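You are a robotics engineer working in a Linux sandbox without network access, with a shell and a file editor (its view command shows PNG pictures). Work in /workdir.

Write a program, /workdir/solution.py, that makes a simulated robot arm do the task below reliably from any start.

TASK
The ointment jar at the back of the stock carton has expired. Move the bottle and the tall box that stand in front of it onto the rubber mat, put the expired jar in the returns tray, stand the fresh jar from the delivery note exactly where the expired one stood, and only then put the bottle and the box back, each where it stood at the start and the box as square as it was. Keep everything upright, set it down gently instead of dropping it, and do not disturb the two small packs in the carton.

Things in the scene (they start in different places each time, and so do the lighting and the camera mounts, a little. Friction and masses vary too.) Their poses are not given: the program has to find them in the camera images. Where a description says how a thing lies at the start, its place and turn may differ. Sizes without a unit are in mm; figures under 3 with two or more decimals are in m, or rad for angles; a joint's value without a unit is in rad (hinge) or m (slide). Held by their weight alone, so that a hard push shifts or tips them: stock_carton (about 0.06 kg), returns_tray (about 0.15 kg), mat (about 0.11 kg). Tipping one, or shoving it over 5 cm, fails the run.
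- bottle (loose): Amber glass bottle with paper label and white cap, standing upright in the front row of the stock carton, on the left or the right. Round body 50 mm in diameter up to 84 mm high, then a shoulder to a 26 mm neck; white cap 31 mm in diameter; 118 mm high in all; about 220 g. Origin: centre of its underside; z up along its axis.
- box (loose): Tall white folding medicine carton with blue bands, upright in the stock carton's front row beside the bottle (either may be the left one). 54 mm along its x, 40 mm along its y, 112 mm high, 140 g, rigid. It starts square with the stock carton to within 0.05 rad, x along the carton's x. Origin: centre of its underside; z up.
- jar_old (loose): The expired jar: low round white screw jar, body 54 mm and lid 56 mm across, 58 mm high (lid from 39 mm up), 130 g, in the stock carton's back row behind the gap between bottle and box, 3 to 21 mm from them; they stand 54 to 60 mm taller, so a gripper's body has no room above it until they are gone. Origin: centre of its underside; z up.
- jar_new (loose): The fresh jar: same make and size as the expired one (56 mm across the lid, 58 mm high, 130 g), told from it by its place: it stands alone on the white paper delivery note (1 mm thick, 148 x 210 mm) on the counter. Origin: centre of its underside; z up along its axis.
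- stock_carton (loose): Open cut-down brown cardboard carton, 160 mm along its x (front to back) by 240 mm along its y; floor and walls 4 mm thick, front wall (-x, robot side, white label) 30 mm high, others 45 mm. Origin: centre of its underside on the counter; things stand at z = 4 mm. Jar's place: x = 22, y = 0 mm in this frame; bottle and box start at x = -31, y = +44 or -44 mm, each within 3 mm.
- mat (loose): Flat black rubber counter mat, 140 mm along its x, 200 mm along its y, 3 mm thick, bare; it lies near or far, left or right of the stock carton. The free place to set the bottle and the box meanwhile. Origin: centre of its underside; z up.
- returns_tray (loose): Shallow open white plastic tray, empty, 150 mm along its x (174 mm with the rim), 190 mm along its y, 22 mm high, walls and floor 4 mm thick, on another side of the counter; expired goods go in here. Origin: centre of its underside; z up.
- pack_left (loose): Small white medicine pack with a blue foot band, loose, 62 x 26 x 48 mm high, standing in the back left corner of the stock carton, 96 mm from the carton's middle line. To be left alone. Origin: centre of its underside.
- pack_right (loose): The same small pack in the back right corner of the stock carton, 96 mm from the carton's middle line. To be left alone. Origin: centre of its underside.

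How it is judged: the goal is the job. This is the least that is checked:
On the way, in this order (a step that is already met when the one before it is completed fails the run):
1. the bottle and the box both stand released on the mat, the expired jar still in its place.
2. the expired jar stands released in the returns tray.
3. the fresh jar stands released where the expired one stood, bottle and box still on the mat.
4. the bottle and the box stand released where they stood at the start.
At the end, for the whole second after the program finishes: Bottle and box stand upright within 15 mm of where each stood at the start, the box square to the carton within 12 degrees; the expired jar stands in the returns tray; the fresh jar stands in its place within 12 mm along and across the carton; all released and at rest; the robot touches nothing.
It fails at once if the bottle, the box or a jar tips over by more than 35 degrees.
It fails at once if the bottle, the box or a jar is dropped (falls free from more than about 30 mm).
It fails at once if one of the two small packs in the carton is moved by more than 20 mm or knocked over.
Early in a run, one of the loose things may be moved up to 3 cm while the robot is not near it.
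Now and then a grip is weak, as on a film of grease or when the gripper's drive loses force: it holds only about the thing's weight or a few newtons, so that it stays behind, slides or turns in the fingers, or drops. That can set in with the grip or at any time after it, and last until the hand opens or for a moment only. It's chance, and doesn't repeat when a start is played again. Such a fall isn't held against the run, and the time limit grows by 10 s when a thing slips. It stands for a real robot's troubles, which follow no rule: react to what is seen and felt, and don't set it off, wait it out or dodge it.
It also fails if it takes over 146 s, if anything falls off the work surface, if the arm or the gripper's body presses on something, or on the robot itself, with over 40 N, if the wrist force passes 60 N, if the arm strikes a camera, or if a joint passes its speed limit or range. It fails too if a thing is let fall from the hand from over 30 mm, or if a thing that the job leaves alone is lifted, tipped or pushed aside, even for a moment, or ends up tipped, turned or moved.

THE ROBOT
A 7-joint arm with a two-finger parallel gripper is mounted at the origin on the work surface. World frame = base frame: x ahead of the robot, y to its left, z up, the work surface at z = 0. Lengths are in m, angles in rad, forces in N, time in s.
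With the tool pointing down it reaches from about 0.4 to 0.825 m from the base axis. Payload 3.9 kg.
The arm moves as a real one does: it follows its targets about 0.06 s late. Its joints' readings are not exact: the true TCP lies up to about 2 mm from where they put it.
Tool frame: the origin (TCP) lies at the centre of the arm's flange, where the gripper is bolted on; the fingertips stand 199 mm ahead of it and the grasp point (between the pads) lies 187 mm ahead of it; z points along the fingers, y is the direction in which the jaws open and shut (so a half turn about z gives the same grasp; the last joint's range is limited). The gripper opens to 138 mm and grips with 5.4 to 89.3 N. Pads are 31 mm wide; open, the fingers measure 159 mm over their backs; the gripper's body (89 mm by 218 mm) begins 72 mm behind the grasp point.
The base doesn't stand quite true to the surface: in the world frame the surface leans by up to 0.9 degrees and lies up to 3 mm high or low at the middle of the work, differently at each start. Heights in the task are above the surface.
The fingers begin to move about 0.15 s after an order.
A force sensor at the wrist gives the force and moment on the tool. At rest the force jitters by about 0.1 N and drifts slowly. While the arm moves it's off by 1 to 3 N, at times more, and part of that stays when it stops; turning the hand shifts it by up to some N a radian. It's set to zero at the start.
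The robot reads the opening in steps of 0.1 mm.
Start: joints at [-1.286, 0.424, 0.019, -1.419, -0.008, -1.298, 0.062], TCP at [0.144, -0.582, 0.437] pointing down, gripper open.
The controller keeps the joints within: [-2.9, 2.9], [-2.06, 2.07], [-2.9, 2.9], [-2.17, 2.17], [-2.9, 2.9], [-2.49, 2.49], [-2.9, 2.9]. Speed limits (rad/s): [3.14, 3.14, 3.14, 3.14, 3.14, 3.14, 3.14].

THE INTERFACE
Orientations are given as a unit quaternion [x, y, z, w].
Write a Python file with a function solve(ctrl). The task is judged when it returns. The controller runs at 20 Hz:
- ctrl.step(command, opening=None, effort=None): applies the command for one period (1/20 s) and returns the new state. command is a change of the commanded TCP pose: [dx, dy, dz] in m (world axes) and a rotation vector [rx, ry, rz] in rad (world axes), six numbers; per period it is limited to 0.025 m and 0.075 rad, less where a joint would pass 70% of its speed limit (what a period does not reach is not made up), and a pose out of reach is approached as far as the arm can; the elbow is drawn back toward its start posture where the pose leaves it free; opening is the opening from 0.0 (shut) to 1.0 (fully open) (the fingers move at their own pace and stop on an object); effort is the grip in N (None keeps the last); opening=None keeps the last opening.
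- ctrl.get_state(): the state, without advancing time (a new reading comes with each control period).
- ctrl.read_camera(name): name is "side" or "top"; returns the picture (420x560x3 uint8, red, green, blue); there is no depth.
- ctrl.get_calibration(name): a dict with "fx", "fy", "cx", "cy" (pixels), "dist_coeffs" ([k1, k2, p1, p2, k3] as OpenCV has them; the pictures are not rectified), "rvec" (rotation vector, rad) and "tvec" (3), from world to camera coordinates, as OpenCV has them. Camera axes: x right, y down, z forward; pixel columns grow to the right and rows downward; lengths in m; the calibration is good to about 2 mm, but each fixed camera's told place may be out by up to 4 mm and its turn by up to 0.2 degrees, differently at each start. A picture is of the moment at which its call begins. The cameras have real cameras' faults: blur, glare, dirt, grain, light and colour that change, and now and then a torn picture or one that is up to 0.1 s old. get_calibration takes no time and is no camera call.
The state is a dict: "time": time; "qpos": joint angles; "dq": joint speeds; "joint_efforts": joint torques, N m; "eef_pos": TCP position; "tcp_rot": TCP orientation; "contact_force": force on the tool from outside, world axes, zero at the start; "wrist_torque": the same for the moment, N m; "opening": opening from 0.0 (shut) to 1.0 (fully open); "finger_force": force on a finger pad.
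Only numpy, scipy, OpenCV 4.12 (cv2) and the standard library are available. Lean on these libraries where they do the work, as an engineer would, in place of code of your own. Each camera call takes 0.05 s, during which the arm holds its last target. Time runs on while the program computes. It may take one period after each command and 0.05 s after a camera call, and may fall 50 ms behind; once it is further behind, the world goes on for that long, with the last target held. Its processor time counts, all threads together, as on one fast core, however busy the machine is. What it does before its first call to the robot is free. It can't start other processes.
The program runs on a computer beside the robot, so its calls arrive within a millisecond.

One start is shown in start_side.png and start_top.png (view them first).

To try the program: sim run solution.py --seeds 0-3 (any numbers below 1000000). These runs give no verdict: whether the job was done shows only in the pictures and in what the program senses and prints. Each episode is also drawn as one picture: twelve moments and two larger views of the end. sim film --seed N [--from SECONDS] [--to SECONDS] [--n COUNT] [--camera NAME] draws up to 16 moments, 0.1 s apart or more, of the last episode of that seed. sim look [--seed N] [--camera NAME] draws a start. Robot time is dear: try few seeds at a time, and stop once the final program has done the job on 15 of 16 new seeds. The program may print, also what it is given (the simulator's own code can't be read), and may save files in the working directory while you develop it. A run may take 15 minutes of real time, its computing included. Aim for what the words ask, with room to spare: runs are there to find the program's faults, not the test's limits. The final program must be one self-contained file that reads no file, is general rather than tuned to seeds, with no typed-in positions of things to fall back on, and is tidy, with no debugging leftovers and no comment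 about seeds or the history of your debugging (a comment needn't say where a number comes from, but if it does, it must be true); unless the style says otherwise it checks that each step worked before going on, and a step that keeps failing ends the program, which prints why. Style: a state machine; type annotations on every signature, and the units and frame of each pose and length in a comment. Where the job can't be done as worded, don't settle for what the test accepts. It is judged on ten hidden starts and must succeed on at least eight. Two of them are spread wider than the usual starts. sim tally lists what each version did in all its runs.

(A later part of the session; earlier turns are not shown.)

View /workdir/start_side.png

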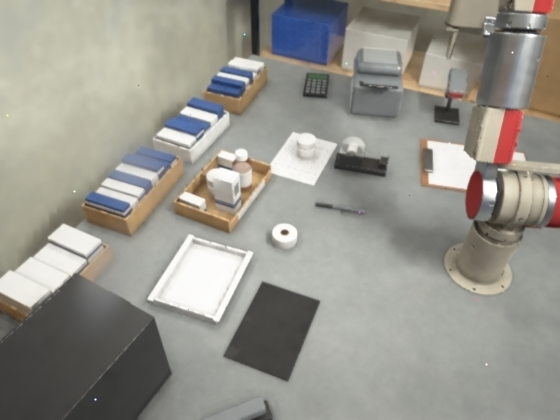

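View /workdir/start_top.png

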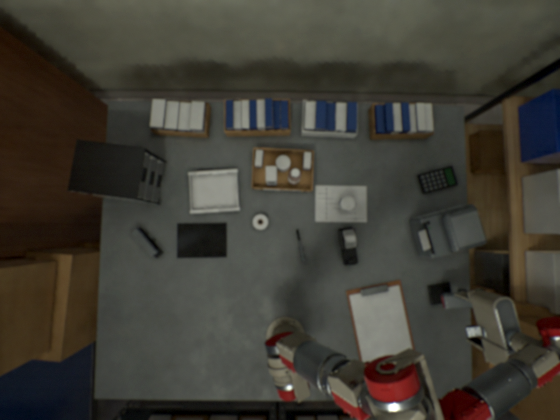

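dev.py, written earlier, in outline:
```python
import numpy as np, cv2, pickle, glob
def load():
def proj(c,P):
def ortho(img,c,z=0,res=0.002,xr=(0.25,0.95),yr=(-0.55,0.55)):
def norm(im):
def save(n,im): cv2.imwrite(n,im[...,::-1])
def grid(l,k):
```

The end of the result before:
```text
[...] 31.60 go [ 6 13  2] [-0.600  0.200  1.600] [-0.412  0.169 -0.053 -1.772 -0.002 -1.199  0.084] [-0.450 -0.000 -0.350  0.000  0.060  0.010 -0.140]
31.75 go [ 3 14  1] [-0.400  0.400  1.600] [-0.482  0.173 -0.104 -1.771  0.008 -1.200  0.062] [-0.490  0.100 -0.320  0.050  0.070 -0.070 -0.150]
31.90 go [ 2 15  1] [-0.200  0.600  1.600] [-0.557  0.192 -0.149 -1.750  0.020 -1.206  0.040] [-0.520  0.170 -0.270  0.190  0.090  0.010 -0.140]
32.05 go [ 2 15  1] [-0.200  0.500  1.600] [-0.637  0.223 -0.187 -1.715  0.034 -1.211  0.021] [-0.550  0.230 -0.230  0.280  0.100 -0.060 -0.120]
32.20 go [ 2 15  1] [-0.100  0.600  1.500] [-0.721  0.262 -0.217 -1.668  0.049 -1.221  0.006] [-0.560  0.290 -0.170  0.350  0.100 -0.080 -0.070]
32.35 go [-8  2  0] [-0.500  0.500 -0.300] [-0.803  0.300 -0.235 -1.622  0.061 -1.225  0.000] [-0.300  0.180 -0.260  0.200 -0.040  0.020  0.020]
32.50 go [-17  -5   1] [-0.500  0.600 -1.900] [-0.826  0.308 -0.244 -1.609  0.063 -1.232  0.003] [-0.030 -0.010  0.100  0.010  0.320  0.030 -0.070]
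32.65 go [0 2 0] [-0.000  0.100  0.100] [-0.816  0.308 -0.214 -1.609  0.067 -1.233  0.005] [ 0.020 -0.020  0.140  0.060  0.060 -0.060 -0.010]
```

```bash
cd /workdir; cat > solution.py <<'E'
"""Swap the expired ointment jar in the stock carton for the fresh one.

Lengths are in m, angles in rad, forces in N and times in s. Positions are in the world (robot base)
frame unless a comment names another; a yaw is a turn about the world's z axis. A thing's own frame has
its origin at the centre of its underside, z up. Things are found by fitting their known outlines to
the edges in both cameras' pictures, and a state machine moves them one at a time.
"""
from __future__ import annotations

import itertools
from collections import deque
from dataclasses import dataclass, replace
from enum import Enum, auto
from typing import Any, Callable, NamedTuple, Protocol, Sequence

import cv2
import numpy as np
from scipy import fft
from scipy.optimize import least_squares
from scipy.spatial.transform import Rotation

Array = np.ndarray


class Controller(Protocol):
    def step(self, command: Array, opening: float | None = None, effort: float | None = None) -> dict[str, Any]: ...
    def get_state(self) -> dict[str, Any]: ...
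    def read_camera(self, name: str) -> Array: ...
    def get_calibration(self, name: str) -> dict[str, Any]: ...


# ------------------------------------------------------------------------------------------ geometry

UP = np.array([0.0, 0.0, 1.0])


def turn(yaw: float) -> Array:
    """Rotation matrix of a yaw (rad)."""
    c, s = np.cos(yaw), np.sin(yaw)
    return np.array([[c, -s, 0.0], [s, c, 0.0], [0.0, 0.0, 1.0]])


def wrap(angle: float, period: float = 2 * np.pi) -> float:
    """The equivalent angle (rad) nearest to zero."""
    return (angle + period / 2) % period - period / 2


def apart(a: Array, b: Array) -> float:
    """Horizontal distance (m) between two points of one frame."""
    return float(np.hypot(a[0] - b[0], a[1] - b[1]))


def slab(dx: float, dy: float, *heights: float) -> Array:
    """Corners of a dx by dy rectangle at each height (m, thing's frame)."""
    return np.array([(sx * dx / 2, sy * dy / 2, z) for z in heights for sx in (-1, 1) for sy in (-1, 1)])


def drum(diameter: float, *heights: float) -> Array:
    """Points around a circle at each height (m, thing's frame)."""
    angles = np.linspace(0, 2 * np.pi, 24, endpoint=False)
    return np.array([(diameter / 2 * np.cos(a), diameter / 2 * np.sin(a), z) for z in heights for a in angles])


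class Part(NamedTuple):
    """A convex piece whose outline shows in a picture."""
    corners: Array  # m, thing's frame
    cue: str = "any"  # what the outline is: "any" edge, or one with a "bright" or a "brown" inside
    weight: float = 1.0  # negative turns the cue round


@dataclass(frozen=True, eq=False)
class Shape:
    parts: tuple[Part, ...]  # later parts hide earlier ones
    size: tuple[float, float, float]  # m, along the thing's x, y and z
    round: bool = False
    solid: bool = True  # hides what is behind it
    floor: float = 0.0  # m, height at which things stand on or in it
    grip_height: float = 0.0  # m, height of the grasp point over its underside


MAT = Shape((Part(slab(0.140, 0.200, 0.003), "bright", -1.0),), (0.140, 0.200, 0.003), solid=False, floor=0.003)
NOTE = Shape((Part(slab(0.148, 0.210, 0.001), "bright"),), (0.148, 0.210, 0.001), solid=False, floor=0.001)
TRAY = Shape((Part(slab(0.174, 0.196, 0.022), "bright"), Part(slab(0.142, 0.182, 0.022), "bright", -0.5)),
             (0.174, 0.196, 0.022), solid=False, floor=0.004)
PACK_PLACES = np.array([[0.037, 0.096, 0.004], [0.037, -0.096, 0.004]])  # m, carton frame
CARTON = Shape((Part(slab(0.160, 0.240, 0.0, 0.045), "brown"),
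                *(Part(slab(0.062, 0.026, 0.048) + place, "bright") for place in PACK_PLACES)),
               (0.160, 0.240, 0.045), solid=False, floor=0.004)
PACK = Shape((), (0.062, 0.026, 0.048))
BOX = Shape((Part(slab(0.054, 0.040, 0.0, 0.112)), Part(slab(0.054, 0.040, 0.112))),
            (0.054, 0.040, 0.112), grip_height=0.072)
JAR = Shape((Part(drum(0.054, 0.0, 0.039)), Part(drum(0.056, 0.039, 0.058)), Part(drum(0.056, 0.058)),
             Part(drum(0.056, 0.058), "bright", 0.7)),  # the bright lid tells a jar from its shadow
            (0.056, 0.056, 0.058), round=True, grip_height=0.034)
BOTTLE = Shape((Part(drum(0.050, 0.014, 0.064)),  # label
                Part(np.vstack([drum(0.050, 0.064, 0.084), drum(0.026, 0.098)])),  # shoulder
                Part(drum(0.031, 0.102, 0.118))),  # cap
               (0.050, 0.050, 0.118), round=True, grip_height=0.066)


@dataclass(frozen=True, eq=False)
class Body:
    """An upright thing at a place."""
    shape: Shape
    pos: Array  # m, world frame, centre of its underside
    yaw: float = 0.0  # rad, world frame
    score: float = 0.0  # how well its outline met the pictures' edges: 0 for chance, about 1 at best

    @property
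    def top(self) -> float:
        """Height of its top (m, world frame)."""
        return self.pos[2] + self.shape.size[2]

    def world(self, local: Sequence[float] | Array) -> Array:
        """Points (m) from its own frame into the world frame."""
        return np.asarray(local) @ turn(self.yaw).T + self.pos

    def local(self, points: Array) -> Array:
        """Points (m) from the world frame into its own frame."""
        return (points - self.pos) @ turn(self.yaw)

    def distance(self, points: Array) -> Array:
        """Horizontal distance (m) of world points from its footprint, negative inside."""
        flat = self.local(points)[..., :2]
        if self.shape.round:
            return np.linalg.norm(flat, axis=-1) - self.shape.size[0] / 2
        over = np.abs(flat) - np.array(self.shape.size[:2]) / 2
        return np.linalg.norm(np.maximum(over, 0), axis=-1) + np.minimum(over.max(axis=-1), 0)


# -------------------------------------------------------------------------------------------- vision

class Camera:
    def __init__(self, calibration: dict[str, Any]) -> None:
        self.fx, self.fy, self.cx, self.cy = (float(calibration[key]) for key in ("fx", "fy", "cx", "cy"))  # px
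        self.distortion = [float(k) for k in calibration["dist_coeffs"]]
        self.rot = cv2.Rodrigues(np.asarray(calibration["rvec"], float))[0]  # world axes to camera axes
        self.pos = -self.rot.T @ np.asarray(calibration["tvec"], float)  # m, world frame

    def project(self, points: Array) -> Array:
        """Pixels of world points (m); as cv2.projectPoints, without the cost of its Jacobians."""
        seen = (points - self.pos).astype(np.float32) @ self.rot.T.astype(np.float32)
        x, y = seen[..., 0] / seen[..., 2], seen[..., 1] / seen[..., 2]
        k1, k2, p1, p2, k3 = self.distortion
        r2 = x * x + y * y
        gain = 1 + r2 * (k1 + r2 * (k2 + r2 * k3)) + 2 * p1 * y + 2 * p2 * x
        return np.stack([(x * gain + p2 * r2) * self.fx + self.cx, (y * gain + p1 * r2) * self.fy + self.cy], -1)


def edge_fields(image: Array) -> dict[str, Array]:
    """Per cue, a gradient image scaled by the local contrast, so that faint and strong edges count alike.

    The "any" field holds the doubled angle, which is the same for both senses of an edge.
    """
    smooth = cv2.GaussianBlur(image, (0, 0), 0.6)
    luma = cv2.transform(smooth, np.array([[0.3, 0.4, 0.3]], np.float32))
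    brown = cv2.GaussianBlur((smooth[..., 0] - smooth[..., 2]) / (luma + 0.15 * float(luma.mean())), (0, 0), 0.7)
    fields = {}
    for cue, plane, noise_factor in (("bright", luma, 1.0), ("brown", brown, 3.0)):
        gx, gy = cv2.Scharr(plane, -1, 1, 0), cv2.Scharr(plane, -1, 0, 1)
        size = cv2.magnitude(gx, gy) + 1e-6
        noise = noise_factor * float(np.median(size[::4, ::4]))
        gain = 1 / (cv2.GaussianBlur(size, (0, 0), 3) + noise + 0.3 * size)
        fields[cue] = cv2.merge([gx * gain, gy * gain])
        if cue == "bright":
            fields["any"] = cv2.merge([(gx * gx - gy * gy) * gain / size, 2 * gx * gy * gain / size])
    return fields


class View:
    """What one camera shows, from three or more frames of a still scene."""

    def __init__(self, camera: Camera, frames: Sequence[Array]) -> None:
        stack = np.array(frames, np.float32)
        levels = stack[:, ::4, ::4].mean(axis=(1, 2), keepdims=True) + 1e-3
        stack *= levels.mean(axis=0) / levels
        self.camera = camera
        # Leaving out each pixel's extremes removes a torn or stale frame.
        self.image = (stack.sum(axis=0) - stack.max(axis=0) - stack.min(axis=0)) / (len(stack) - 2)
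        self.fields = edge_fields(self.image)

    def outline(self, body: Body, others: Sequence[Body]) -> list[tuple[Part, Array, Array]]:
        """Per part, the visible points of its outline (m, world frame) and the edge expected at each."""
        camera = self.camera
        cover = np.zeros(self.image.shape[:2], np.uint8)

        def hide(corners: Array) -> None:
            cv2.fillConvexPoly(cover, np.rint(cv2.convexHull(camera.project(corners))).astype(np.int32), 1)

        for other in others:
            if not body.shape.solid or apart(other.pos, camera.pos) < apart(body.pos, camera.pos):
                for part in other.shape.parts:
                    hide(other.world(part.corners))
        pieces = []
        for part in reversed(body.shape.parts):
            corners = body.world(part.corners)
            ring = corners[cv2.convexHull(camera.project(corners), returnPoints=False)[:, 0]]
            ring = np.vstack([ring, ring[:1]])
            sides = np.diff(camera.project(ring), axis=0)  # px
            arc = np.r_[0, np.cumsum(np.linalg.norm(sides, axis=1))]
            at = np.arange(0.5, arc[-1], 1.5 if body.shape.solid else 3.0)
            points = np.column_stack([np.interp(at, arc, axis) for axis in ring.T])
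            along = sides[np.searchsorted(arc, at) - 1]
            inward = np.arctan2(along[:, 0], -along[:, 1]) * (2 if part.cue == "any" else 1)
            expected = part.weight * np.column_stack([np.cos(inward), np.sin(inward)]).astype(np.float32)
            shown = cv2.remap(cover, camera.project(points[None]), None, cv2.INTER_NEAREST, borderValue=1)[0] == 0
            if shown.any():
                pieces.append((part, points[shown], expected[shown]))
            if body.shape.solid and np.ptp(part.corners[:, 2]) > 0:
                hide(corners)
        return pieces

    def match(self, body: Body, shifts: Array, others: Sequence[Body]) -> tuple[Array, float]:
        """Summed edge agreement of the body at each shift (m, world axes), and the weight of that sum."""
        total, weight = np.zeros(len(shifts)), 0.0
        for part, points, expected in self.outline(body, others):
            pixels = self.camera.project(points + shifts[:, None])
            found = cv2.remap(self.fields[part.cue], pixels, None, cv2.INTER_LINEAR)
            total += found.reshape(len(shifts), -1) @ expected.ravel()
            weight += len(points) * abs(part.weight)
        return total, weight


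def fit(views: Sequence[View], guess: Body, radius: float, swing: float = 0.0,
        others: Sequence[Body] = (), levels: int = 3) -> Body:
    """The best pose within radius (m) and swing (rad) of the guess, on ever finer grids."""
    best = guess
    step = 0.003  # m
    for _ in range(levels):
        yaw_step = 2 * step / max(guess.shape.size[:2])  # rad
        turns = 0 if guess.shape.round else int(np.ceil(swing / yaw_step))
        ticks = np.arange(-np.ceil(radius / step), np.ceil(radius / step) + 1) * step
        shifts = np.array([(x, y, 0.0) for x in ticks for y in ticks if np.hypot(x, y) < radius + step])
        tried = []
        for yaw in best.yaw + np.arange(-turns, turns + 1) * yaw_step:
            totals, weights = zip(*(view.match(replace(best, yaw=yaw), shifts, others) for view in views))
            scores = sum(totals) / max(sum(weights), 1.0)
            tried.append(Body(best.shape, best.pos + shifts[scores.argmax()], yaw, float(scores.max())))
        best = max(tried, key=lambda body: body.score)
        radius, swing, step = step, min(swing, 0.39 * yaw_step), 0.4 * step
    return best


CELL = 0.004  # m, grid on which the counter is searched
GRID = np.dstack(np.meshgrid(np.arange(0.10, 0.95, CELL), np.arange(-0.70, 0.70, CELL)))  # m, world x and y
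SEARCH_RING = (0.33, 0.88)  # m from the base axis: the arm's reach and a margin


def candidates(views: Sequence[View], shape: Shape, swing: float) -> list[Body]:
    """The likeliest poses of a low rectangular thing anywhere in reach, turned by up to swing (rad)."""
    rows, columns = GRID.shape[:2]
    plane = np.dstack([GRID, np.full((rows, columns), shape.size[2])])
    fields = [edge_fields(cv2.remap(view.image, view.camera.project(plane), None, cv2.INTER_LINEAR,
                                    borderMode=cv2.BORDER_REPLICATE)) for view in views]
    half = int(np.hypot(*shape.size[:2]) / 2 / CELL) + 4
    window = np.dstack(np.meshgrid(*[np.arange(-half, half + 1) * CELL] * 2))
    padded = [fft.next_fast_len(n + half, real=True) for n in (rows, columns)]
    spectra = {part.cue: fft.rfft2(cv2.split(sum(f[part.cue] for f in fields)), padded) for part in shape.parts}
    yaws = np.arange(-swing, swing + 1e-6, 0.08)
    layers = []
    for yaw in yaws:
        local = window @ turn(yaw)[:2, :2]
        sketches = dict.fromkeys(spectra, 0.0)
        for part in shape.parts:
            depth = np.minimum(local - part.corners.min(axis=0)[:2], part.corners.max(axis=0)[:2] - local)
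            sketches[part.cue] += part.weight * np.tanh(np.minimum(depth[..., 0], depth[..., 1]) / CELL)
        product = sum(spectra[cue] * fft.rfft2(np.flip(np.array(np.gradient(sketch), np.float32)), padded)
                      for cue, sketch in sketches.items())
        layers.append(fft.irfft2(product.sum(axis=0), padded)[half:half + rows, half:half + columns])
    scores, best_yaw = np.max(layers, axis=0), yaws[np.argmax(layers, axis=0)]
    reach = np.linalg.norm(GRID, axis=-1)
    scores[(reach < SEARCH_RING[0]) | (reach > SEARCH_RING[1])] = -np.inf
    found = []
    for _ in range(4):
        cell = np.unravel_index(scores.argmax(), scores.shape)
        found.append(fit(views, Body(shape, np.r_[GRID[cell], 0.0], best_yaw[cell]), 0.009, 0.04, levels=1))
        scores[np.linalg.norm(GRID - GRID[cell], axis=-1) < 0.04] = -np.inf
    return found


def align(views: Sequence[View], marks: Sequence[Body]) -> None:
    """Correct two cameras by the likeliest errors of mounts and counter that make them agree on the marks."""
    middle = np.mean([mark.pos for mark in marks], axis=0)  # m, world frame
    seen = [np.array([fit([view], mark, 0.012, 0.02).world(UP * mark.shape.size[2] / 2) for mark in marks])
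            for view in views]  # m, world frame, according to each camera alone
    told = [(view.camera.rot, view.camera.pos) for view in views]
    spread = np.array([[0.001 if mark.shape in (MAT, NOTE) else 0.0025] for mark in marks])  # m

    def corrected(errors: Array) -> list[tuple[Array, Array]]:
        """Camera poses for errors in standard deviations: the counter's lean and height, then each mount."""
        lean = Rotation.from_rotvec([0.006 * errors[0], 0.006 * errors[1], 0.0]).as_matrix()
        return [(rot @ Rotation.from_rotvec(0.0015 * mount[:3]).as_matrix() @ lean.T,
                 lean @ (pos + 0.002 * mount[3:] - middle) + middle + 0.0018 * errors[2] * UP)
                for (rot, pos), mount in zip(told, errors[3:].reshape(-1, 6))]

    def misfit(errors: Array) -> Array:
        spots = []
        for points, (rot, pos), (new_rot, new_pos) in zip(seen, told, corrected(errors)):
            rays = (points - pos) @ rot.T @ new_rot
            spots.append(new_pos + rays * (points[:, 2:] - new_pos[2]) / rays[:, 2:])
        gaps = (spots[0] - spots[1])[:, :2] / spread
        return np.r_[errors, (gaps / (1 + (gaps / 2) ** 2) ** 0.25).ravel()]

    for view, pose in zip(views, corrected(least_squares(misfit, np.zeros(15), ftol=1e-3).x)):
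        view.camera.rot, view.camera.pos = pose


# --------------------------------------------------------------------------------------------- scene

STATIONS = {"carton": (CARTON, 0.64), "mat": (MAT, 1.52), "tray": (TRAY, 1.52), "note": (NOTE, 1.52)}  # swing, rad
SEEN = 0.28  # least score of a thing that counts as seen
NUDGE = 0.040  # m, how far a thing is looked for around its last place


class Scene:
    """Where everything was last seen."""

    def __init__(self) -> None:
        self.stations: dict[str, Body] = {}  # what things stand on or in
        self.things: dict[str, Body] = {}  # what the robot moves
        self.homes: dict[str, Body] = {}  # poses at the start: m and rad, carton frame

    def survey(self, views: Sequence[View]) -> str | None:
        """Find everything from scratch; returns the name of something that was not seen, if any."""
        options = [candidates(views, shape, swing) for shape, swing in STATIONS.values()]
        layouts = [layout for layout in itertools.product(*options)
                   if all(apart(a.pos, b.pos) > 0.11 for a, b in itertools.combinations(layout, 2))]
        if not layouts:
            return "a free place for each of carton, mat, tray and note"
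        layout = max(layouts, key=lambda bodies: sum(body.score for body in bodies))
        align(views, layout)
        self.stations = {name: fit(views, body, 0.009, 0.03) for name, body in zip(STATIONS, layout)}
        carton, note = self.stations["carton"], self.stations["note"]
        self.things = max((self.stock(views, side) for side in (1.0, -1.0)),
                          key=lambda stock: stock["bottle"].score + stock["box"].score)
        self.homes = {name: Body(body.shape, carton.local(body.pos), body.yaw - carton.yaw)
                      for name, body in self.things.items()}
        self.things["jar_new"] = fit(views, Body(JAR, note.world(UP * NOTE.floor)), 0.075)
        return next((name for name, body in (self.stations | self.things).items() if body.score < SEEN), None)

    def stock(self, views: Sequence[View], side: float) -> dict[str, Body]:
        """The carton's contents, supposing the bottle is on the left (side 1) or on the right (-1)."""
        carton = self.stations["carton"]
        places = {"bottle": (BOTTLE, -0.031, 0.044 * side), "box": (BOX, -0.031, -0.044 * side),
                  "jar_old": (JAR, 0.022, 0.0)}  # m, carton frame
        guesses = {name: Body(shape, carton.world([x, y, CARTON.floor]), carton.yaw)
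                   for name, (shape, x, y) in places.items()}
        return {name: fit(views, body, 0.009, 0.05, [other for other in guesses.values() if other is not body])
                for name, body in guesses.items()}

    def others(self, name: str) -> list[Body]:
        return [body for other, body in self.things.items() if other != name]

    def follow(self, views: Sequence[View], name: str, last: Body) -> Body:
        """A thing's pose close to the last one, unless it fits clearly better further off."""
        others = self.others(name)
        near = fit(views, last, 0.006, 0.1 if last.shape.solid else 0.02, others)
        far = fit(views, last, NUDGE, 0.3 if last.shape.solid else 0.06, others, levels=1)
        return fit(views, far, 0.003, 0.06, others) if far.score > near.score + 0.08 else near

    def update(self, views: Sequence[View]) -> None:
        """Follow whatever has moved; a station takes along what stands on it."""
        for name, last in self.stations.items():
            now = self.follow(views, name, last)
            if now.score > SEEN and (apart(now.pos, last.pos) > 0.003 or abs(now.yaw - last.yaw) > 0.03):
                self.stations[name] = now
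                for thing, body in self.things.items():
                    if last.distance(body.pos) < 0:
                        self.things[thing] = replace(body, pos=now.world(last.local(body.pos)),
                                                     yaw=body.yaw + now.yaw - last.yaw)
        for name, last in self.things.items():
            now = self.follow(views, name, last)
            self.things[name] = now if now.score > SEEN else replace(last, score=now.score)

    def search(self, views: Sequence[View], name: str) -> None:
        """Look widely for a thing that left the hand near its noted place."""
        last, others = self.things[name], self.others(name)
        spots = [last.pos + (x, y, 0.0) for x in (-0.06, 0.0, 0.06) for y in (-0.06, 0.0, 0.06)]  # m, world frame
        found = [fit(views, replace(last, pos=self.on_floor(spot)), 0.043, 0.8, others, levels=1) for spot in spots]
        found = [body for body in found if all(other.distance(body.pos) > 0.012 for other in others)]
        best = max(found, key=lambda body: body.score, default=last)
        self.things[name] = fit(views, replace(best, pos=self.on_floor(best.pos)), 0.006, 0.1, others)

    def on_floor(self, point: Array) -> Array:
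        """The point (m, world frame) put down on whatever is under it."""
        floors = [station.shape.floor for station in self.stations.values() if station.distance(point) < 0]
        return np.r_[point[:2], max(floors, default=0.0)]

    def obstacles(self, name: str) -> list[Body]:
        """All known things that stand up from the counter, but for the named one."""
        carton = self.stations["carton"]
        bodies = self.others(name) + [Body(PACK, carton.world(place), carton.yaw) for place in PACK_PLACES]
        for station, wall in ((carton, 0.004), (self.stations["tray"], 0.016)):  # wall thickness, m
            dx, dy, height = station.shape.size
            for side in (-0.5, 0.5):
                bodies += [Body(Shape((), (wall, dy, height)), station.world([side * (dx - wall), 0, 0]), station.yaw),
                           Body(Shape((), (dx, wall, height)), station.world([0, side * (dy - wall), 0]), station.yaw)]
        return bodies


# ----------------------------------------------------------------------------------------------- arm

PERIOD = 0.05  # s
TOOL_LENGTH = 0.187  # m, from the TCP to the grasp point
FULL_OPENING = 0.138  # m
GRIP_FORCE = 20.0  # N; the thing slides in the fingers before the wrist is overloaded
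TURN_SPEED = 1.1  # rad/s
TRIM_GAIN = 0.18  # share of the tracking error that is made up each period


def never() -> bool:
    return False


class Arm:
    """Moves the hand, fingers down. A hand pose is [x, y, z, yaw]: the grasp point (m, world frame) and
    the yaw (rad) of the tool's x axis; the jaws shut at right angles to that axis."""

    def __init__(self, ctrl: Controller) -> None:
        self.ctrl = ctrl
        self.state = ctrl.get_state()
        self.target = np.zeros(4)
        self.target = self.pose
        self.trail = deque([self.target] * 3, maxlen=3)  # the last targets, oldest first
        self.jaws = self.width  # m, commanded opening

    @property
    def pose(self) -> Array:
        """The measured hand pose."""
        axes = Rotation.from_quat(self.state["tcp_rot"]).as_matrix()
        yaw = self.target[3] + wrap(np.arctan2(axes[1, 0], axes[0, 0]) - self.target[3])
        return np.r_[self.state["eef_pos"] + TOOL_LENGTH * axes[:, 2], yaw]

    @property
    def width(self) -> float:
        """The measured opening (m)."""
        return self.state["opening"] * FULL_OPENING

    @property
    def force(self) -> Array:
        """Force on the hand (N, world axes)."""
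        return np.asarray(self.state["contact_force"])

    def tick(self, target: Array | None = None, trim: bool = True) -> None:
        """One period toward a hand pose; the trim takes out the joints' play and sag."""
        target = self.target if target is None else target
        change = target - self.target
        command = np.r_[change[:3], 0.0, 0.0, change[3]]
        if trim:
            due = 0.3 * self.trail[0] + 0.7 * self.trail[1]  # where the lagging arm should be by now
            attitude = Rotation.from_euler("xz", [np.pi, due[3]]) * Rotation.from_quat(self.state["tcp_rot"]).inv()
            error = np.r_[due[:3] + TOOL_LENGTH * UP - self.state["eef_pos"], attitude.as_rotvec()]
            command += TRIM_GAIN * np.clip(error, -0.02, 0.02)
        self.state = self.ctrl.step(command, float(np.clip(self.jaws / FULL_OPENING, 0.0, 1.0)), GRIP_FORCE)
        self.target = target
        self.trail.append(target)

    def move(self, *legs: tuple[Array, float], ramp: int = 10, stop: Callable[[], bool] = never) -> bool:
        """Run through (hand pose, speed in m/s) legs, rounded off over ramp periods; False if stopped."""
        path = [self.target]
        for pose, speed in legs:
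            seconds = max(np.linalg.norm(pose[:3] - path[-1][:3]) / speed, abs(pose[3] - path[-1][3]) / TURN_SPEED)
            path.extend(np.linspace(path[-1], pose, int(seconds / PERIOD) + 2)[1:])
        window = np.hanning(ramp + 2)[1:-1]
        steps = np.column_stack([np.convolve(axis, window / window.sum()) for axis in np.diff(path, axis=0).T])
        for target in self.target + np.cumsum(steps, axis=0):
            self.tick(target)
            if stop():
                return False
        return True

    def settle(self, tolerance: float = 0.0015, stop: Callable[[], bool] = never) -> bool:
        """Wait until the hand rests within tolerance (m) of its target; False if it stays well off."""
        calm = 0
        for _ in range(30):
            self.tick()
            calm = calm + 1 if np.linalg.norm((self.pose - self.target)[:3]) < tolerance else 0
            if calm == 2 or stop():
                break
        return bool(np.linalg.norm((self.pose - self.target)[:3]) < tolerance + 0.004)

    def halt(self) -> None:
        """Take back the height (m, world z) by which the target has run ahead of the hand."""
        target = np.r_[self.target[:2], self.pose[2], self.target[3]]
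        self.tick(target, trim=False)
        self.trail.extend([target] * 3)

    def shut(self, width: float) -> None:
        """Close gently on a thing of the given width (m), then grip."""
        while self.jaws > width:
            self.jaws -= 0.005
            self.tick()
        self.jaws = 0.0
        widths = []
        while len(widths) < 6 or (np.ptp(widths[-3:]) > 0.0004 and len(widths) < 20):
            self.tick()
            widths.append(self.width)

    def open(self, width: float) -> None:
        """Open the jaws to the given width (m)."""
        self.jaws = width
        for _ in range(15):
            self.tick(trim=False)
            if self.width > width - 0.002:
                break


# ------------------------------------------------------------------------------------------ planning

FINGER_GAP = 0.015  # m, between each open finger and the thing
FINGERTIP = 0.012  # m, fingertips below the grasp point
PALM = 0.072  # m, gripper's body above the grasp point
PALM_POINTS = np.array([(x, y, PALM) for x in np.linspace(-0.065, 0.045, 6)
                        for y in np.linspace(-0.11, 0.11, 11)])  # m, hand frame: underside of body and bracket
CLUTTER_HEIGHT = 0.080  # m, allowed for the odds and ends on the counter
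TRAVEL_HEIGHT = 0.20  # m, world z of the grasp point when the hand moves empty
PARK = np.array([0.26, -0.45, 0.25, -1.05])  # hand pose that leaves both cameras a clear view
WRIST_RANGE = 2.3  # rad, largest hand yaw relative to the arm's bearing


def grip_width(body: Body, yaw: float) -> float:
    """The thing's width (m) between the jaws of a hand at this yaw (rad)."""
    return body.shape.size[1] if abs(wrap(yaw - body.yaw, np.pi)) < np.pi / 4 else body.shape.size[0]


def hand_at(body: Body, yaw: float) -> Array:
    """The hand pose that grips the thing with this yaw (rad)."""
    return np.r_[body.pos + UP * body.shape.grip_height, yaw]


def raised(pose: Array, height: float) -> Array:
    """The hand pose at another height (m, world z)."""
    return np.r_[pose[:2], height, pose[3]]


def room(scene: Scene, name: str, body: Body, yaw: float) -> float:
    """Merit (m) of having the open hand around the body at this yaw (rad): its clearance, up to a point."""
    if abs(yaw - np.arctan2(body.pos[1], body.pos[0])) > WRIST_RANGE:
        return -np.inf
    inner = grip_width(body, yaw) / 2 + FINGER_GAP  # m, hand frame
    fingers = np.array([(x, side * y, -FINGERTIP) for x in (-0.0155, 0.0, 0.0155)
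                        for y in (inner, inner + 0.0105) for side in (-1, 1)])
    merit = 0.0
    for local, enough in ((fingers, 0.015), (PALM_POINTS, 0.025)):
        points = local @ turn(yaw).T + hand_at(body, yaw)[:3]
        merit += min([enough] + [other.distance(points).min() for other in scene.obstacles(name)
                                 if other.top + 0.012 > points[0, 2]])
    # Beyond the outermost stations stands equipment of unknown height.
    edges = [station.world(slab(*station.shape.size[:2], 0.0))[:, 1] for station in scene.stations.values()]
    overhang = max(points[:, 1].max() - np.max(edges), np.min(edges) - points[:, 1].min())  # m
    return merit - 0.3 * max(overhang + 0.02, 0.0)


class Plan(NamedTuple):
    pick: Array  # hand pose
    place: Array  # hand pose
    goal: Body  # the thing as it will stand
    width: float  # m, between the jaws


def plan_move(scene: Scene, name: str, goal: Body, any_quarter: bool) -> Plan:
    """The hand yaws with the most room at both ends; any_quarter lets the box end up turned by right angles."""
    body = scene.things[name]
    if body.shape.round:
        yaws = scene.stations["carton"].yaw + np.arange(-12, 13) * np.pi / 8
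        ends = [(yaw, goal) for yaw in yaws]
        place_yaw, goal = max(ends, key=lambda end: room(scene, name, goal, end[0]) - 0.001 * abs(end[0]))
        pick_yaw = max(yaws, key=lambda yaw: room(scene, name, body, yaw) - 0.001 * abs(yaw))
    else:
        quarters = np.arange(-2, 3) * np.pi / 2
        goals = [replace(goal, yaw=goal.yaw + quarter) for quarter in (quarters if any_quarter else [0.0])]
        options = [(wrap(body.yaw + quarter), wrap(end.yaw + quarter), end) for quarter in quarters[1:] for end in goals]
        pick_yaw, place_yaw, goal = max(options, key=lambda option: (
            room(scene, name, body, option[0]) + room(scene, name, option[2], option[1])
            - 0.001 * abs(option[1] - option[0]) - 0.1 * grip_width(body, option[0])))
    return Plan(hand_at(body, pick_yaw), hand_at(goal, place_yaw), goal, grip_width(body, pick_yaw))


def carry_height(scene: Scene, name: str, plan: Plan) -> float:
    """World z (m) of the grasp point at which the held thing clears all that is under its way."""
    way = np.linspace(plan.pick[:3], plan.place[:3], 60)
    tops = [other.top for other in scene.obstacles(name) if other.distance(way).min() < 0.052]
    return max([CLUTTER_HEIGHT, *tops]) + 0.02 + plan.goal.shape.grip_height


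# ------------------------------------------------------------------------------------- state machine

MAT_SLOT = 0.042  # m, from the mat's centre along its y
ATTEMPTS = 4  # per step


class State(Enum):
    SURVEY = auto()
    DECIDE = auto()
    APPROACH = auto()
    GRASP = auto()
    CARRY = auto()
    SET_DOWN = auto()
    RELEASE = auto()
    INSPECT = auto()
    DONE = auto()
    FAILED = auto()


class Step(NamedTuple):
    thing: str
    station: str
    goal: Body  # m and rad, station frame
    tolerance: float  # m


class Restocker:
    """Works through the steps; each method below DECIDE is a state and returns the next one."""

    def __init__(self, ctrl: Controller) -> None:
        self.ctrl = ctrl
        self.arm = Arm(ctrl)
        self.cameras = {name: Camera(ctrl.get_calibration(name)) for name in ("top", "side")}
        self.scene = Scene()
        self.steps: deque[Step] = deque()
        self.plan: Plan | None = None
        self.attempts = 0  # at the current step
        self.trouble = ""  # what last went wrong
        self.lost = False  # the current thing left the hand other than by being set down

    def run(self) -> None:
        handlers = {State.SURVEY: self.survey, State.DECIDE: self.decide, State.APPROACH: self.approach,
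                    State.GRASP: self.grasp, State.CARRY: self.carry, State.SET_DOWN: self.set_down,
                    State.RELEASE: self.release, State.INSPECT: self.inspect}
        state = State.SURVEY
        while state in handlers:
            state = handlers[state]()
        self.say("job done" if state is State.DONE else f"giving up: {self.trouble}")

    def say(self, text: str) -> None:
        print(f"{self.ctrl.get_state()['time']:6.1f} s  {text}")

    def complain(self, trouble: str) -> None:
        self.trouble = trouble
        self.say(trouble)

    def look(self, frames: int, names: Sequence[str] = ("top", "side")) -> list[View]:
        shots = [[self.ctrl.read_camera(name) for name in names] for _ in range(frames)]
        return [View(self.cameras[name], pictures) for name, pictures in zip(names, zip(*shots))]

    def travel(self, pose: Array) -> None:
        """Take the empty hand up, around the base and to a hand pose."""
        start = self.arm.target
        height = max(TRAVEL_HEIGHT, start[2])  # m, world z
        radii = np.linspace(np.hypot(*start[:2]), np.hypot(*pose[:2]), 5)  # m from the base axis
        bearings = np.linspace(np.arctan2(start[1], start[0]), np.arctan2(pose[1], pose[0]), 5)
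        arc = np.column_stack([radii * np.cos(bearings), radii * np.sin(bearings),
                               np.linspace(height, max(TRAVEL_HEIGHT, pose[2]), 5), np.linspace(start[3], pose[3], 5)])
        self.arm.move((arc[0], 0.25), *((point, 0.42) for point in arc[1:]), (pose, 0.2))

    def survey(self) -> State:
        missing = self.scene.survey(self.look(5))
        if missing:
            self.complain(f"cannot see {missing}")
            self.attempts += 1
            self.cameras = {name: Camera(self.ctrl.get_calibration(name)) for name in self.cameras}
            return State.SURVEY if self.attempts < ATTEMPTS else State.FAILED
        things, homes, mat = self.scene.things, self.scene.homes, self.scene.stations["mat"]
        # The one nearer the mat goes first and to the far slot, so that neither passes over the other.
        first, second = sorted(("bottle", "box"), key=lambda name: apart(things[name].pos, mat.pos))
        far = np.copysign(MAT_SLOT, -mat.local(self.scene.stations["carton"].pos)[1])  # m, mat frame
        self.steps.extend([
            Step(first, "mat", Body(things[first].shape, np.array([0.0, far, MAT.floor])), 0.020),
            Step(second, "mat", Body(things[second].shape, np.array([0.0, -far, MAT.floor])), 0.020),
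            Step("jar_old", "tray", Body(JAR, UP * TRAY.floor), 0.040),
            Step("jar_new", "carton", homes["jar_old"], 0.006),
            Step(second, "carton", homes[second], 0.008),
            Step(first, "carton", homes[first], 0.008)])
        self.attempts = 0
        return State.DECIDE

    def decide(self) -> State:
        """Tick off the current step if the cameras show it done; otherwise plan a try at it."""
        step = self.steps[0]
        body, station = self.scene.things[step.thing], self.scene.stations[step.station]
        goal = Body(body.shape, station.world(step.goal.pos), station.yaw + step.goal.yaw)
        miss = apart(body.pos, goal.pos)  # m
        skew = abs(wrap(body.yaw - goal.yaw, np.pi)) if body.shape is BOX and step.station == "carton" else 0.0
        if miss < step.tolerance and skew < 0.1:
            self.say(f"{step.thing} is in place ({step.station}), {miss * 1000:.0f} mm from the aim")
            self.steps.popleft()
            self.attempts = 0
            return State.DECIDE if self.steps else State.DONE
        if self.attempts and miss < 0.05:
            self.complain(f"{step.thing} stands {miss * 1000:.0f} mm and {np.degrees(skew):.0f} degrees off")
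        if self.attempts == ATTEMPTS:
            return State.FAILED
        self.attempts += 1
        self.plan = plan_move(self.scene, step.thing, goal, step.station == "mat")
        return State.APPROACH

    def approach(self) -> State:
        """Hover over the thing and check that it is still there."""
        name = self.steps[0].thing
        body = self.scene.things[name]
        self.arm.jaws = self.plan.width + 2 * FINGER_GAP
        self.travel(raised(self.plan.pick, body.top + FINGERTIP + 0.035))
        if not self.arm.settle(0.003):
            self.complain(f"{name} is out of reach")
            return State.INSPECT
        now = self.scene.follow(self.look(3, ["side"]), name, body)
        if self.attempts == 1 and now.score > SEEN and apart(now.pos, body.pos) > 0.010:
            self.complain(f"{name} has moved")
            return State.INSPECT
        return State.GRASP

    def grasp(self) -> State:
        name, arm = self.steps[0].thing, self.arm
        arm.settle()
        free = arm.force[2]
        if not arm.move((self.plan.pick, 0.11), ramp=6, stop=lambda: arm.force[2] - free > 7.0):
            arm.halt()
            self.complain(f"the fingers met something on the way down to {name}")
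            return State.INSPECT
        arm.settle()
        arm.shut(self.plan.width)
        if abs(arm.width - self.plan.width) > 0.004:
            self.complain(f"the jaws shut to {arm.width * 1000:.0f} mm on {name}")
            arm.open(self.plan.width + 2 * FINGER_GAP)
            return State.INSPECT
        return State.CARRY

    def dropped(self) -> bool:
        return self.arm.width < 0.020

    def give_up_hold(self) -> State:
        name = self.steps[0].thing
        self.complain(f"{name} slipped out of the hand")
        self.scene.things[name] = replace(self.scene.things[name], pos=self.scene.on_floor(self.arm.pose))
        self.lost = True
        return State.INSPECT

    def carry(self) -> State:
        plan = self.plan
        height = carry_height(self.scene, self.steps[0].thing, plan)
        if (self.arm.move((raised(plan.pick, height), 0.18), ramp=7, stop=self.dropped)
                and self.arm.move((raised(plan.place, height), 0.28), ramp=12, stop=self.dropped)):
            return State.SET_DOWN
        return self.give_up_hold()

    def set_down(self) -> State:
        """Lower the thing until the wrist feels the floor."""
        arm, place = self.arm, self.plan.place
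        arm.settle(0.003, self.dropped)
        hanging = arm.force[2]
        if arm.move((raised(place, place[2] + 0.010), 0.10), ramp=6,
                    stop=lambda: self.dropped() or arm.force[2] - hanging > 6.0):
            arm.settle(stop=self.dropped)
            hanging = arm.force[2]
            arm.move((raised(place, place[2] - 0.014), 0.02), ramp=1,
                     stop=lambda: self.dropped() or arm.force[2] - hanging > 2.5)
        arm.halt()
        return self.give_up_hold() if self.dropped() else State.RELEASE

    def release(self) -> State:
        self.arm.open(self.plan.width + 2 * FINGER_GAP)
        self.scene.things[self.steps[0].thing] = self.plan.goal
        return State.INSPECT

    def inspect(self) -> State:
        """Get out of the cameras' way and see where everything stands."""
        name = self.steps[0].thing
        self.travel(PARK)
        views = self.look(4)
        if self.lost:
            self.scene.search(views, name)
        self.scene.update(views)
        self.lost = False
        return State.DECIDE


def solve(ctrl: Controller) -> None:
    cv2.setNumThreads(1)
    Restocker(ctrl).run()
E
cat > wrap.py <<'E'
import sys; sys.path.insert(0,'/workdir')
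import solution as S, pickle, time, os, numpy as np
class Spy:
    def __init__(s,c): s.c=c; s.log=[]; s.pics=[]; s.tag=''; s.r=None; s.ev=[]
    def step(s,cmd,opening=None,effort=None):
        st=s.c.step(cmd,opening,effort); s.log.append((s.tag,s.r.arm.target.copy(),st,opening)); return st
    def get_state(s): return s.c.get_state()
    def get_calibration(s,n): return s.c.get_calibration(n)
    def read_camera(s,n):
        t=s.c.get_state()['time']; im=s.c.read_camera(n); s.pics.append((t,s.tag,n,im)); return im
def solve(ctrl):
    S.cv2.setNumThreads(1)
    spy=Spy(ctrl); r=spy.r=S.Restocker(spy)
    for st in S.State:
        n=st.name.lower()
        if hasattr(r,n):
            def mk(f,n):
                def g(*a,**k):
                    spy.tag=n; o=f(*a,**k)
                    spy.ev.append((ctrl.get_state()['time'],n,r.steps[0].thing if r.steps else '',{k:(b.pos,b.yaw,b.score) for k,b in (r.scene.stations|r.scene.things).items()},None if r.plan is None else (r.plan.pick,r.plan.place),r.arm.pose))
                    return o
                return g
            setattr(r,n,mk(getattr(r,n),n))
    cal={n:ctrl.get_calibration(n) for n in('top','side')}
    try: r.run()
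    finally:
        key=f"{abs(cal['top']['tvec'][0]*cal['side']['tvec'][1])*1e9:.0f}"[-5:]+f"_{int(time.time())%100000}"
        print('log',key)
        pickle.dump((spy.log,spy.pics,cal,spy.ev),open(f'/workdir/data/r{key}.pkl','wb'))
E
cat > t7.py <<'E'
from dev import *
from solution import *
import time
np.set_printoptions(precision=2,suppress=True,linewidth=200)
for k,d in enumerate(load()):
    t=time.process_time()
    V=[View(Camera(d[n+'_cal']),d[n]) for n in ('top','side')]
    s=Scene(); m=s.survey(V); t1=time.process_time(); s.update(V); t2=time.process_time()
    mat=s.stations['mat']
    p=plan_move(s,'bottle',Body(BOTTLE,mat.world([0,.042,.003])),True);t3=time.process_time()
    q=plan_move(s,'box',Body(BOX,mat.world([0,-.042,.003]),mat.yaw),True)
    print(k,m,{n:round(b.score,2) for n,b in (s.stations|s.things).items()},round(t1-t,2),round(t2-t1,2),round(t3-t2,2),p.pick,p.place,q.pick[3].round(2),q.place[3].round(2),q.width)
E
python3 t7.py
```

```text
0 None {'carton': 0.92, 'mat': 1.26, 'tray': 0.8, 'note': 1.21, 'bottle': 0.57, 'box': 0.74, 'jar_old': 0.97, 'jar_new': 0.73} 2.69 0.61 0.01 [ 0.57  0.04  0.07 -0.2 ] [ 0.38 -0.29  0.07 -0.2 ] -0.17 -1.54 0.04
1 None {'carton': 0.92, 'mat': 1.26, 'tray': 0.76, 'note': 1.28, 'bottle': 0.62, 'box': 0.9, 'jar_old': 0.84, 'jar_new': 0.63} 2.07 0.6 0.01 [0.6  0.01 0.07 0.18] [0.57 0.28 0.07 1.76] 0.23 -0.02 0.04
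2 None {'carton': 0.93, 'mat': 1.27, 'tray': 0.75, 'note': 1.26, 'bottle': 0.72, 'box': 0.69, 'jar_old': 1.03, 'jar_new': 0.49} 1.35 0.61 0.01 [ 0.57 -0.02  0.07  0.15] [ 0.56 -0.25  0.07  0.15] 0.09 -1.6 0.04
3 None {'carton': 0.88, 'mat': 1.27, 'tray': 0.82, 'note': 1.23, 'bottle': 0.56, 'box': 0.7, 'jar_old': 1.1, 'jar_new': 0.79} 1.34 0.62 0.01 [ 0.63  0.05  0.07 -0.17] [ 0.69 -0.17  0.07 -0.17] -0.23 -0.07 0.04
4 None {'carton': 0.81, 'mat': 1.22, 'tray': 0.73, 'note': 1.2, 'bottle': 0.64, 'box': 0.81, 'jar_old': 0.98, 'jar_new': 0.46} 1.22 0.48 0.01 [ 0.64 -0.08  0.07 -0.17] [ 0.57 -0.33  0.07 -0.17] -0.19 -1.63 0.04
5 None {'carton': 0.88, 'mat': 1.34, 'tray': 0.77, 'note': 1.13, 'bottle': 0.74, 'box': 0.59, 'jar_old': 0.92, 'jar_new': 0.39} 1.45 0.57 0.02 [ 0.58 -0.11  0.07 -0.09] [0.31 0.38 0.07 1.48] -0.14 -0.07 0.04
6 None {'carton': 0.82, 'mat': 1.3, 'tray': 0.75, 'note': 1.19, 'bottle': 0.59, 'box': 0.66, 'jar_old': 0.96, 'jar_new': 0.46} 1.1 0.51 0.01 [ 0.66 -0.02  0.07 -0.1 ] [0.6  0.35 0.07 1.47] -0.12 0.05 0.04
7 None {'carton': 0.99, 'mat': 1.26, 'tray': 0.68, 'note': 0.97, 'bottle': 0.66, 'box': 0.81, 'jar_old': 0.95, 'jar_new': 0.52} 1.38 0.7 0.01 [ 0.64 -0.09  0.07  0.11] [ 0.49 -0.17  0.07  0.11] 0.11 -1.59 0.04
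8 None {'carton': 0.88, 'mat': 1.24, 'tray': 0.79, 'note': 1.13, 'bottle': 0.64, 'box': 0.77, 'jar_old': 1.05, 'jar_new': 0.71} 1.07 0.61 0.01 [ 0.64  0.1   0.07 -0.06] [ 0.54 -0.23  0.07 -0.06] -0.04 -1.59 0.04
9 None {'carton': 0.87, 'mat': 1.3, 'tray': 0.64, 'note': 0.97, 'bottle': 0.75, 'box': 0.69, 'jar_old': 0.85, 'jar_new': 0.57} 1.17 0.4 0.01 [ 0.57 -0.02  0.07  0.12] [0.47 0.34 0.07 1.69] 0.05 0.07 0.04
10 None {'carton': 0.91, 'mat': 1.26, 'tray': 0.8, 'note': 1.25, 'bottle': 0.72, 'box': 0.82, 'jar_old': 0.95, 'jar_new': 0.77} 0.86 0.41 0.01 [ 0.62 -0.06  0.07 -0.14] [ 0.33 -0.22  0.07 -0.14] -0.14 -1.51 0.04
11 None {'carton': 0.95, 'mat': 1.28, 'tray': 0.81, 'note': 1.25, 'bottle': 0.59, 'box': 0.71, 'jar_old': 1.04, 'jar_new': 0.52} 0.92 0.41 0.01 [ 0.6   0.    0.07 -0.13] [0.28 0.39 0.07 1.45] -0.18 -0.06 0.04
12 None {'carton': 0.93, 'mat': 1.18, 'tray': 0.63, 'note': 1.25, 'bottle': 0.53, 'box': 0.66, 'jar_old': 1.02, 'jar_new': 0.7} 0.99 0.52 0.01 [ 0.63 -0.11  0.07 -0.2 ] [ 0.41 -0.13  0.07 -0.2 ] -0.2 -0.06 0.04
13 None {'carton': 0.87, 'mat': 1.25, 'tray': 0.77, 'note': 0.97, 'bottle': 0.57, 'box': 0.77, 'jar_old': 1.05, 'jar_new': 0.86} 1.06 0.57 0.01 [ 0.6   0.18  0.07 -1.27] [ 0.62 -0.16  0.07 -0.09] -0.16 -1.65 0.04
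```

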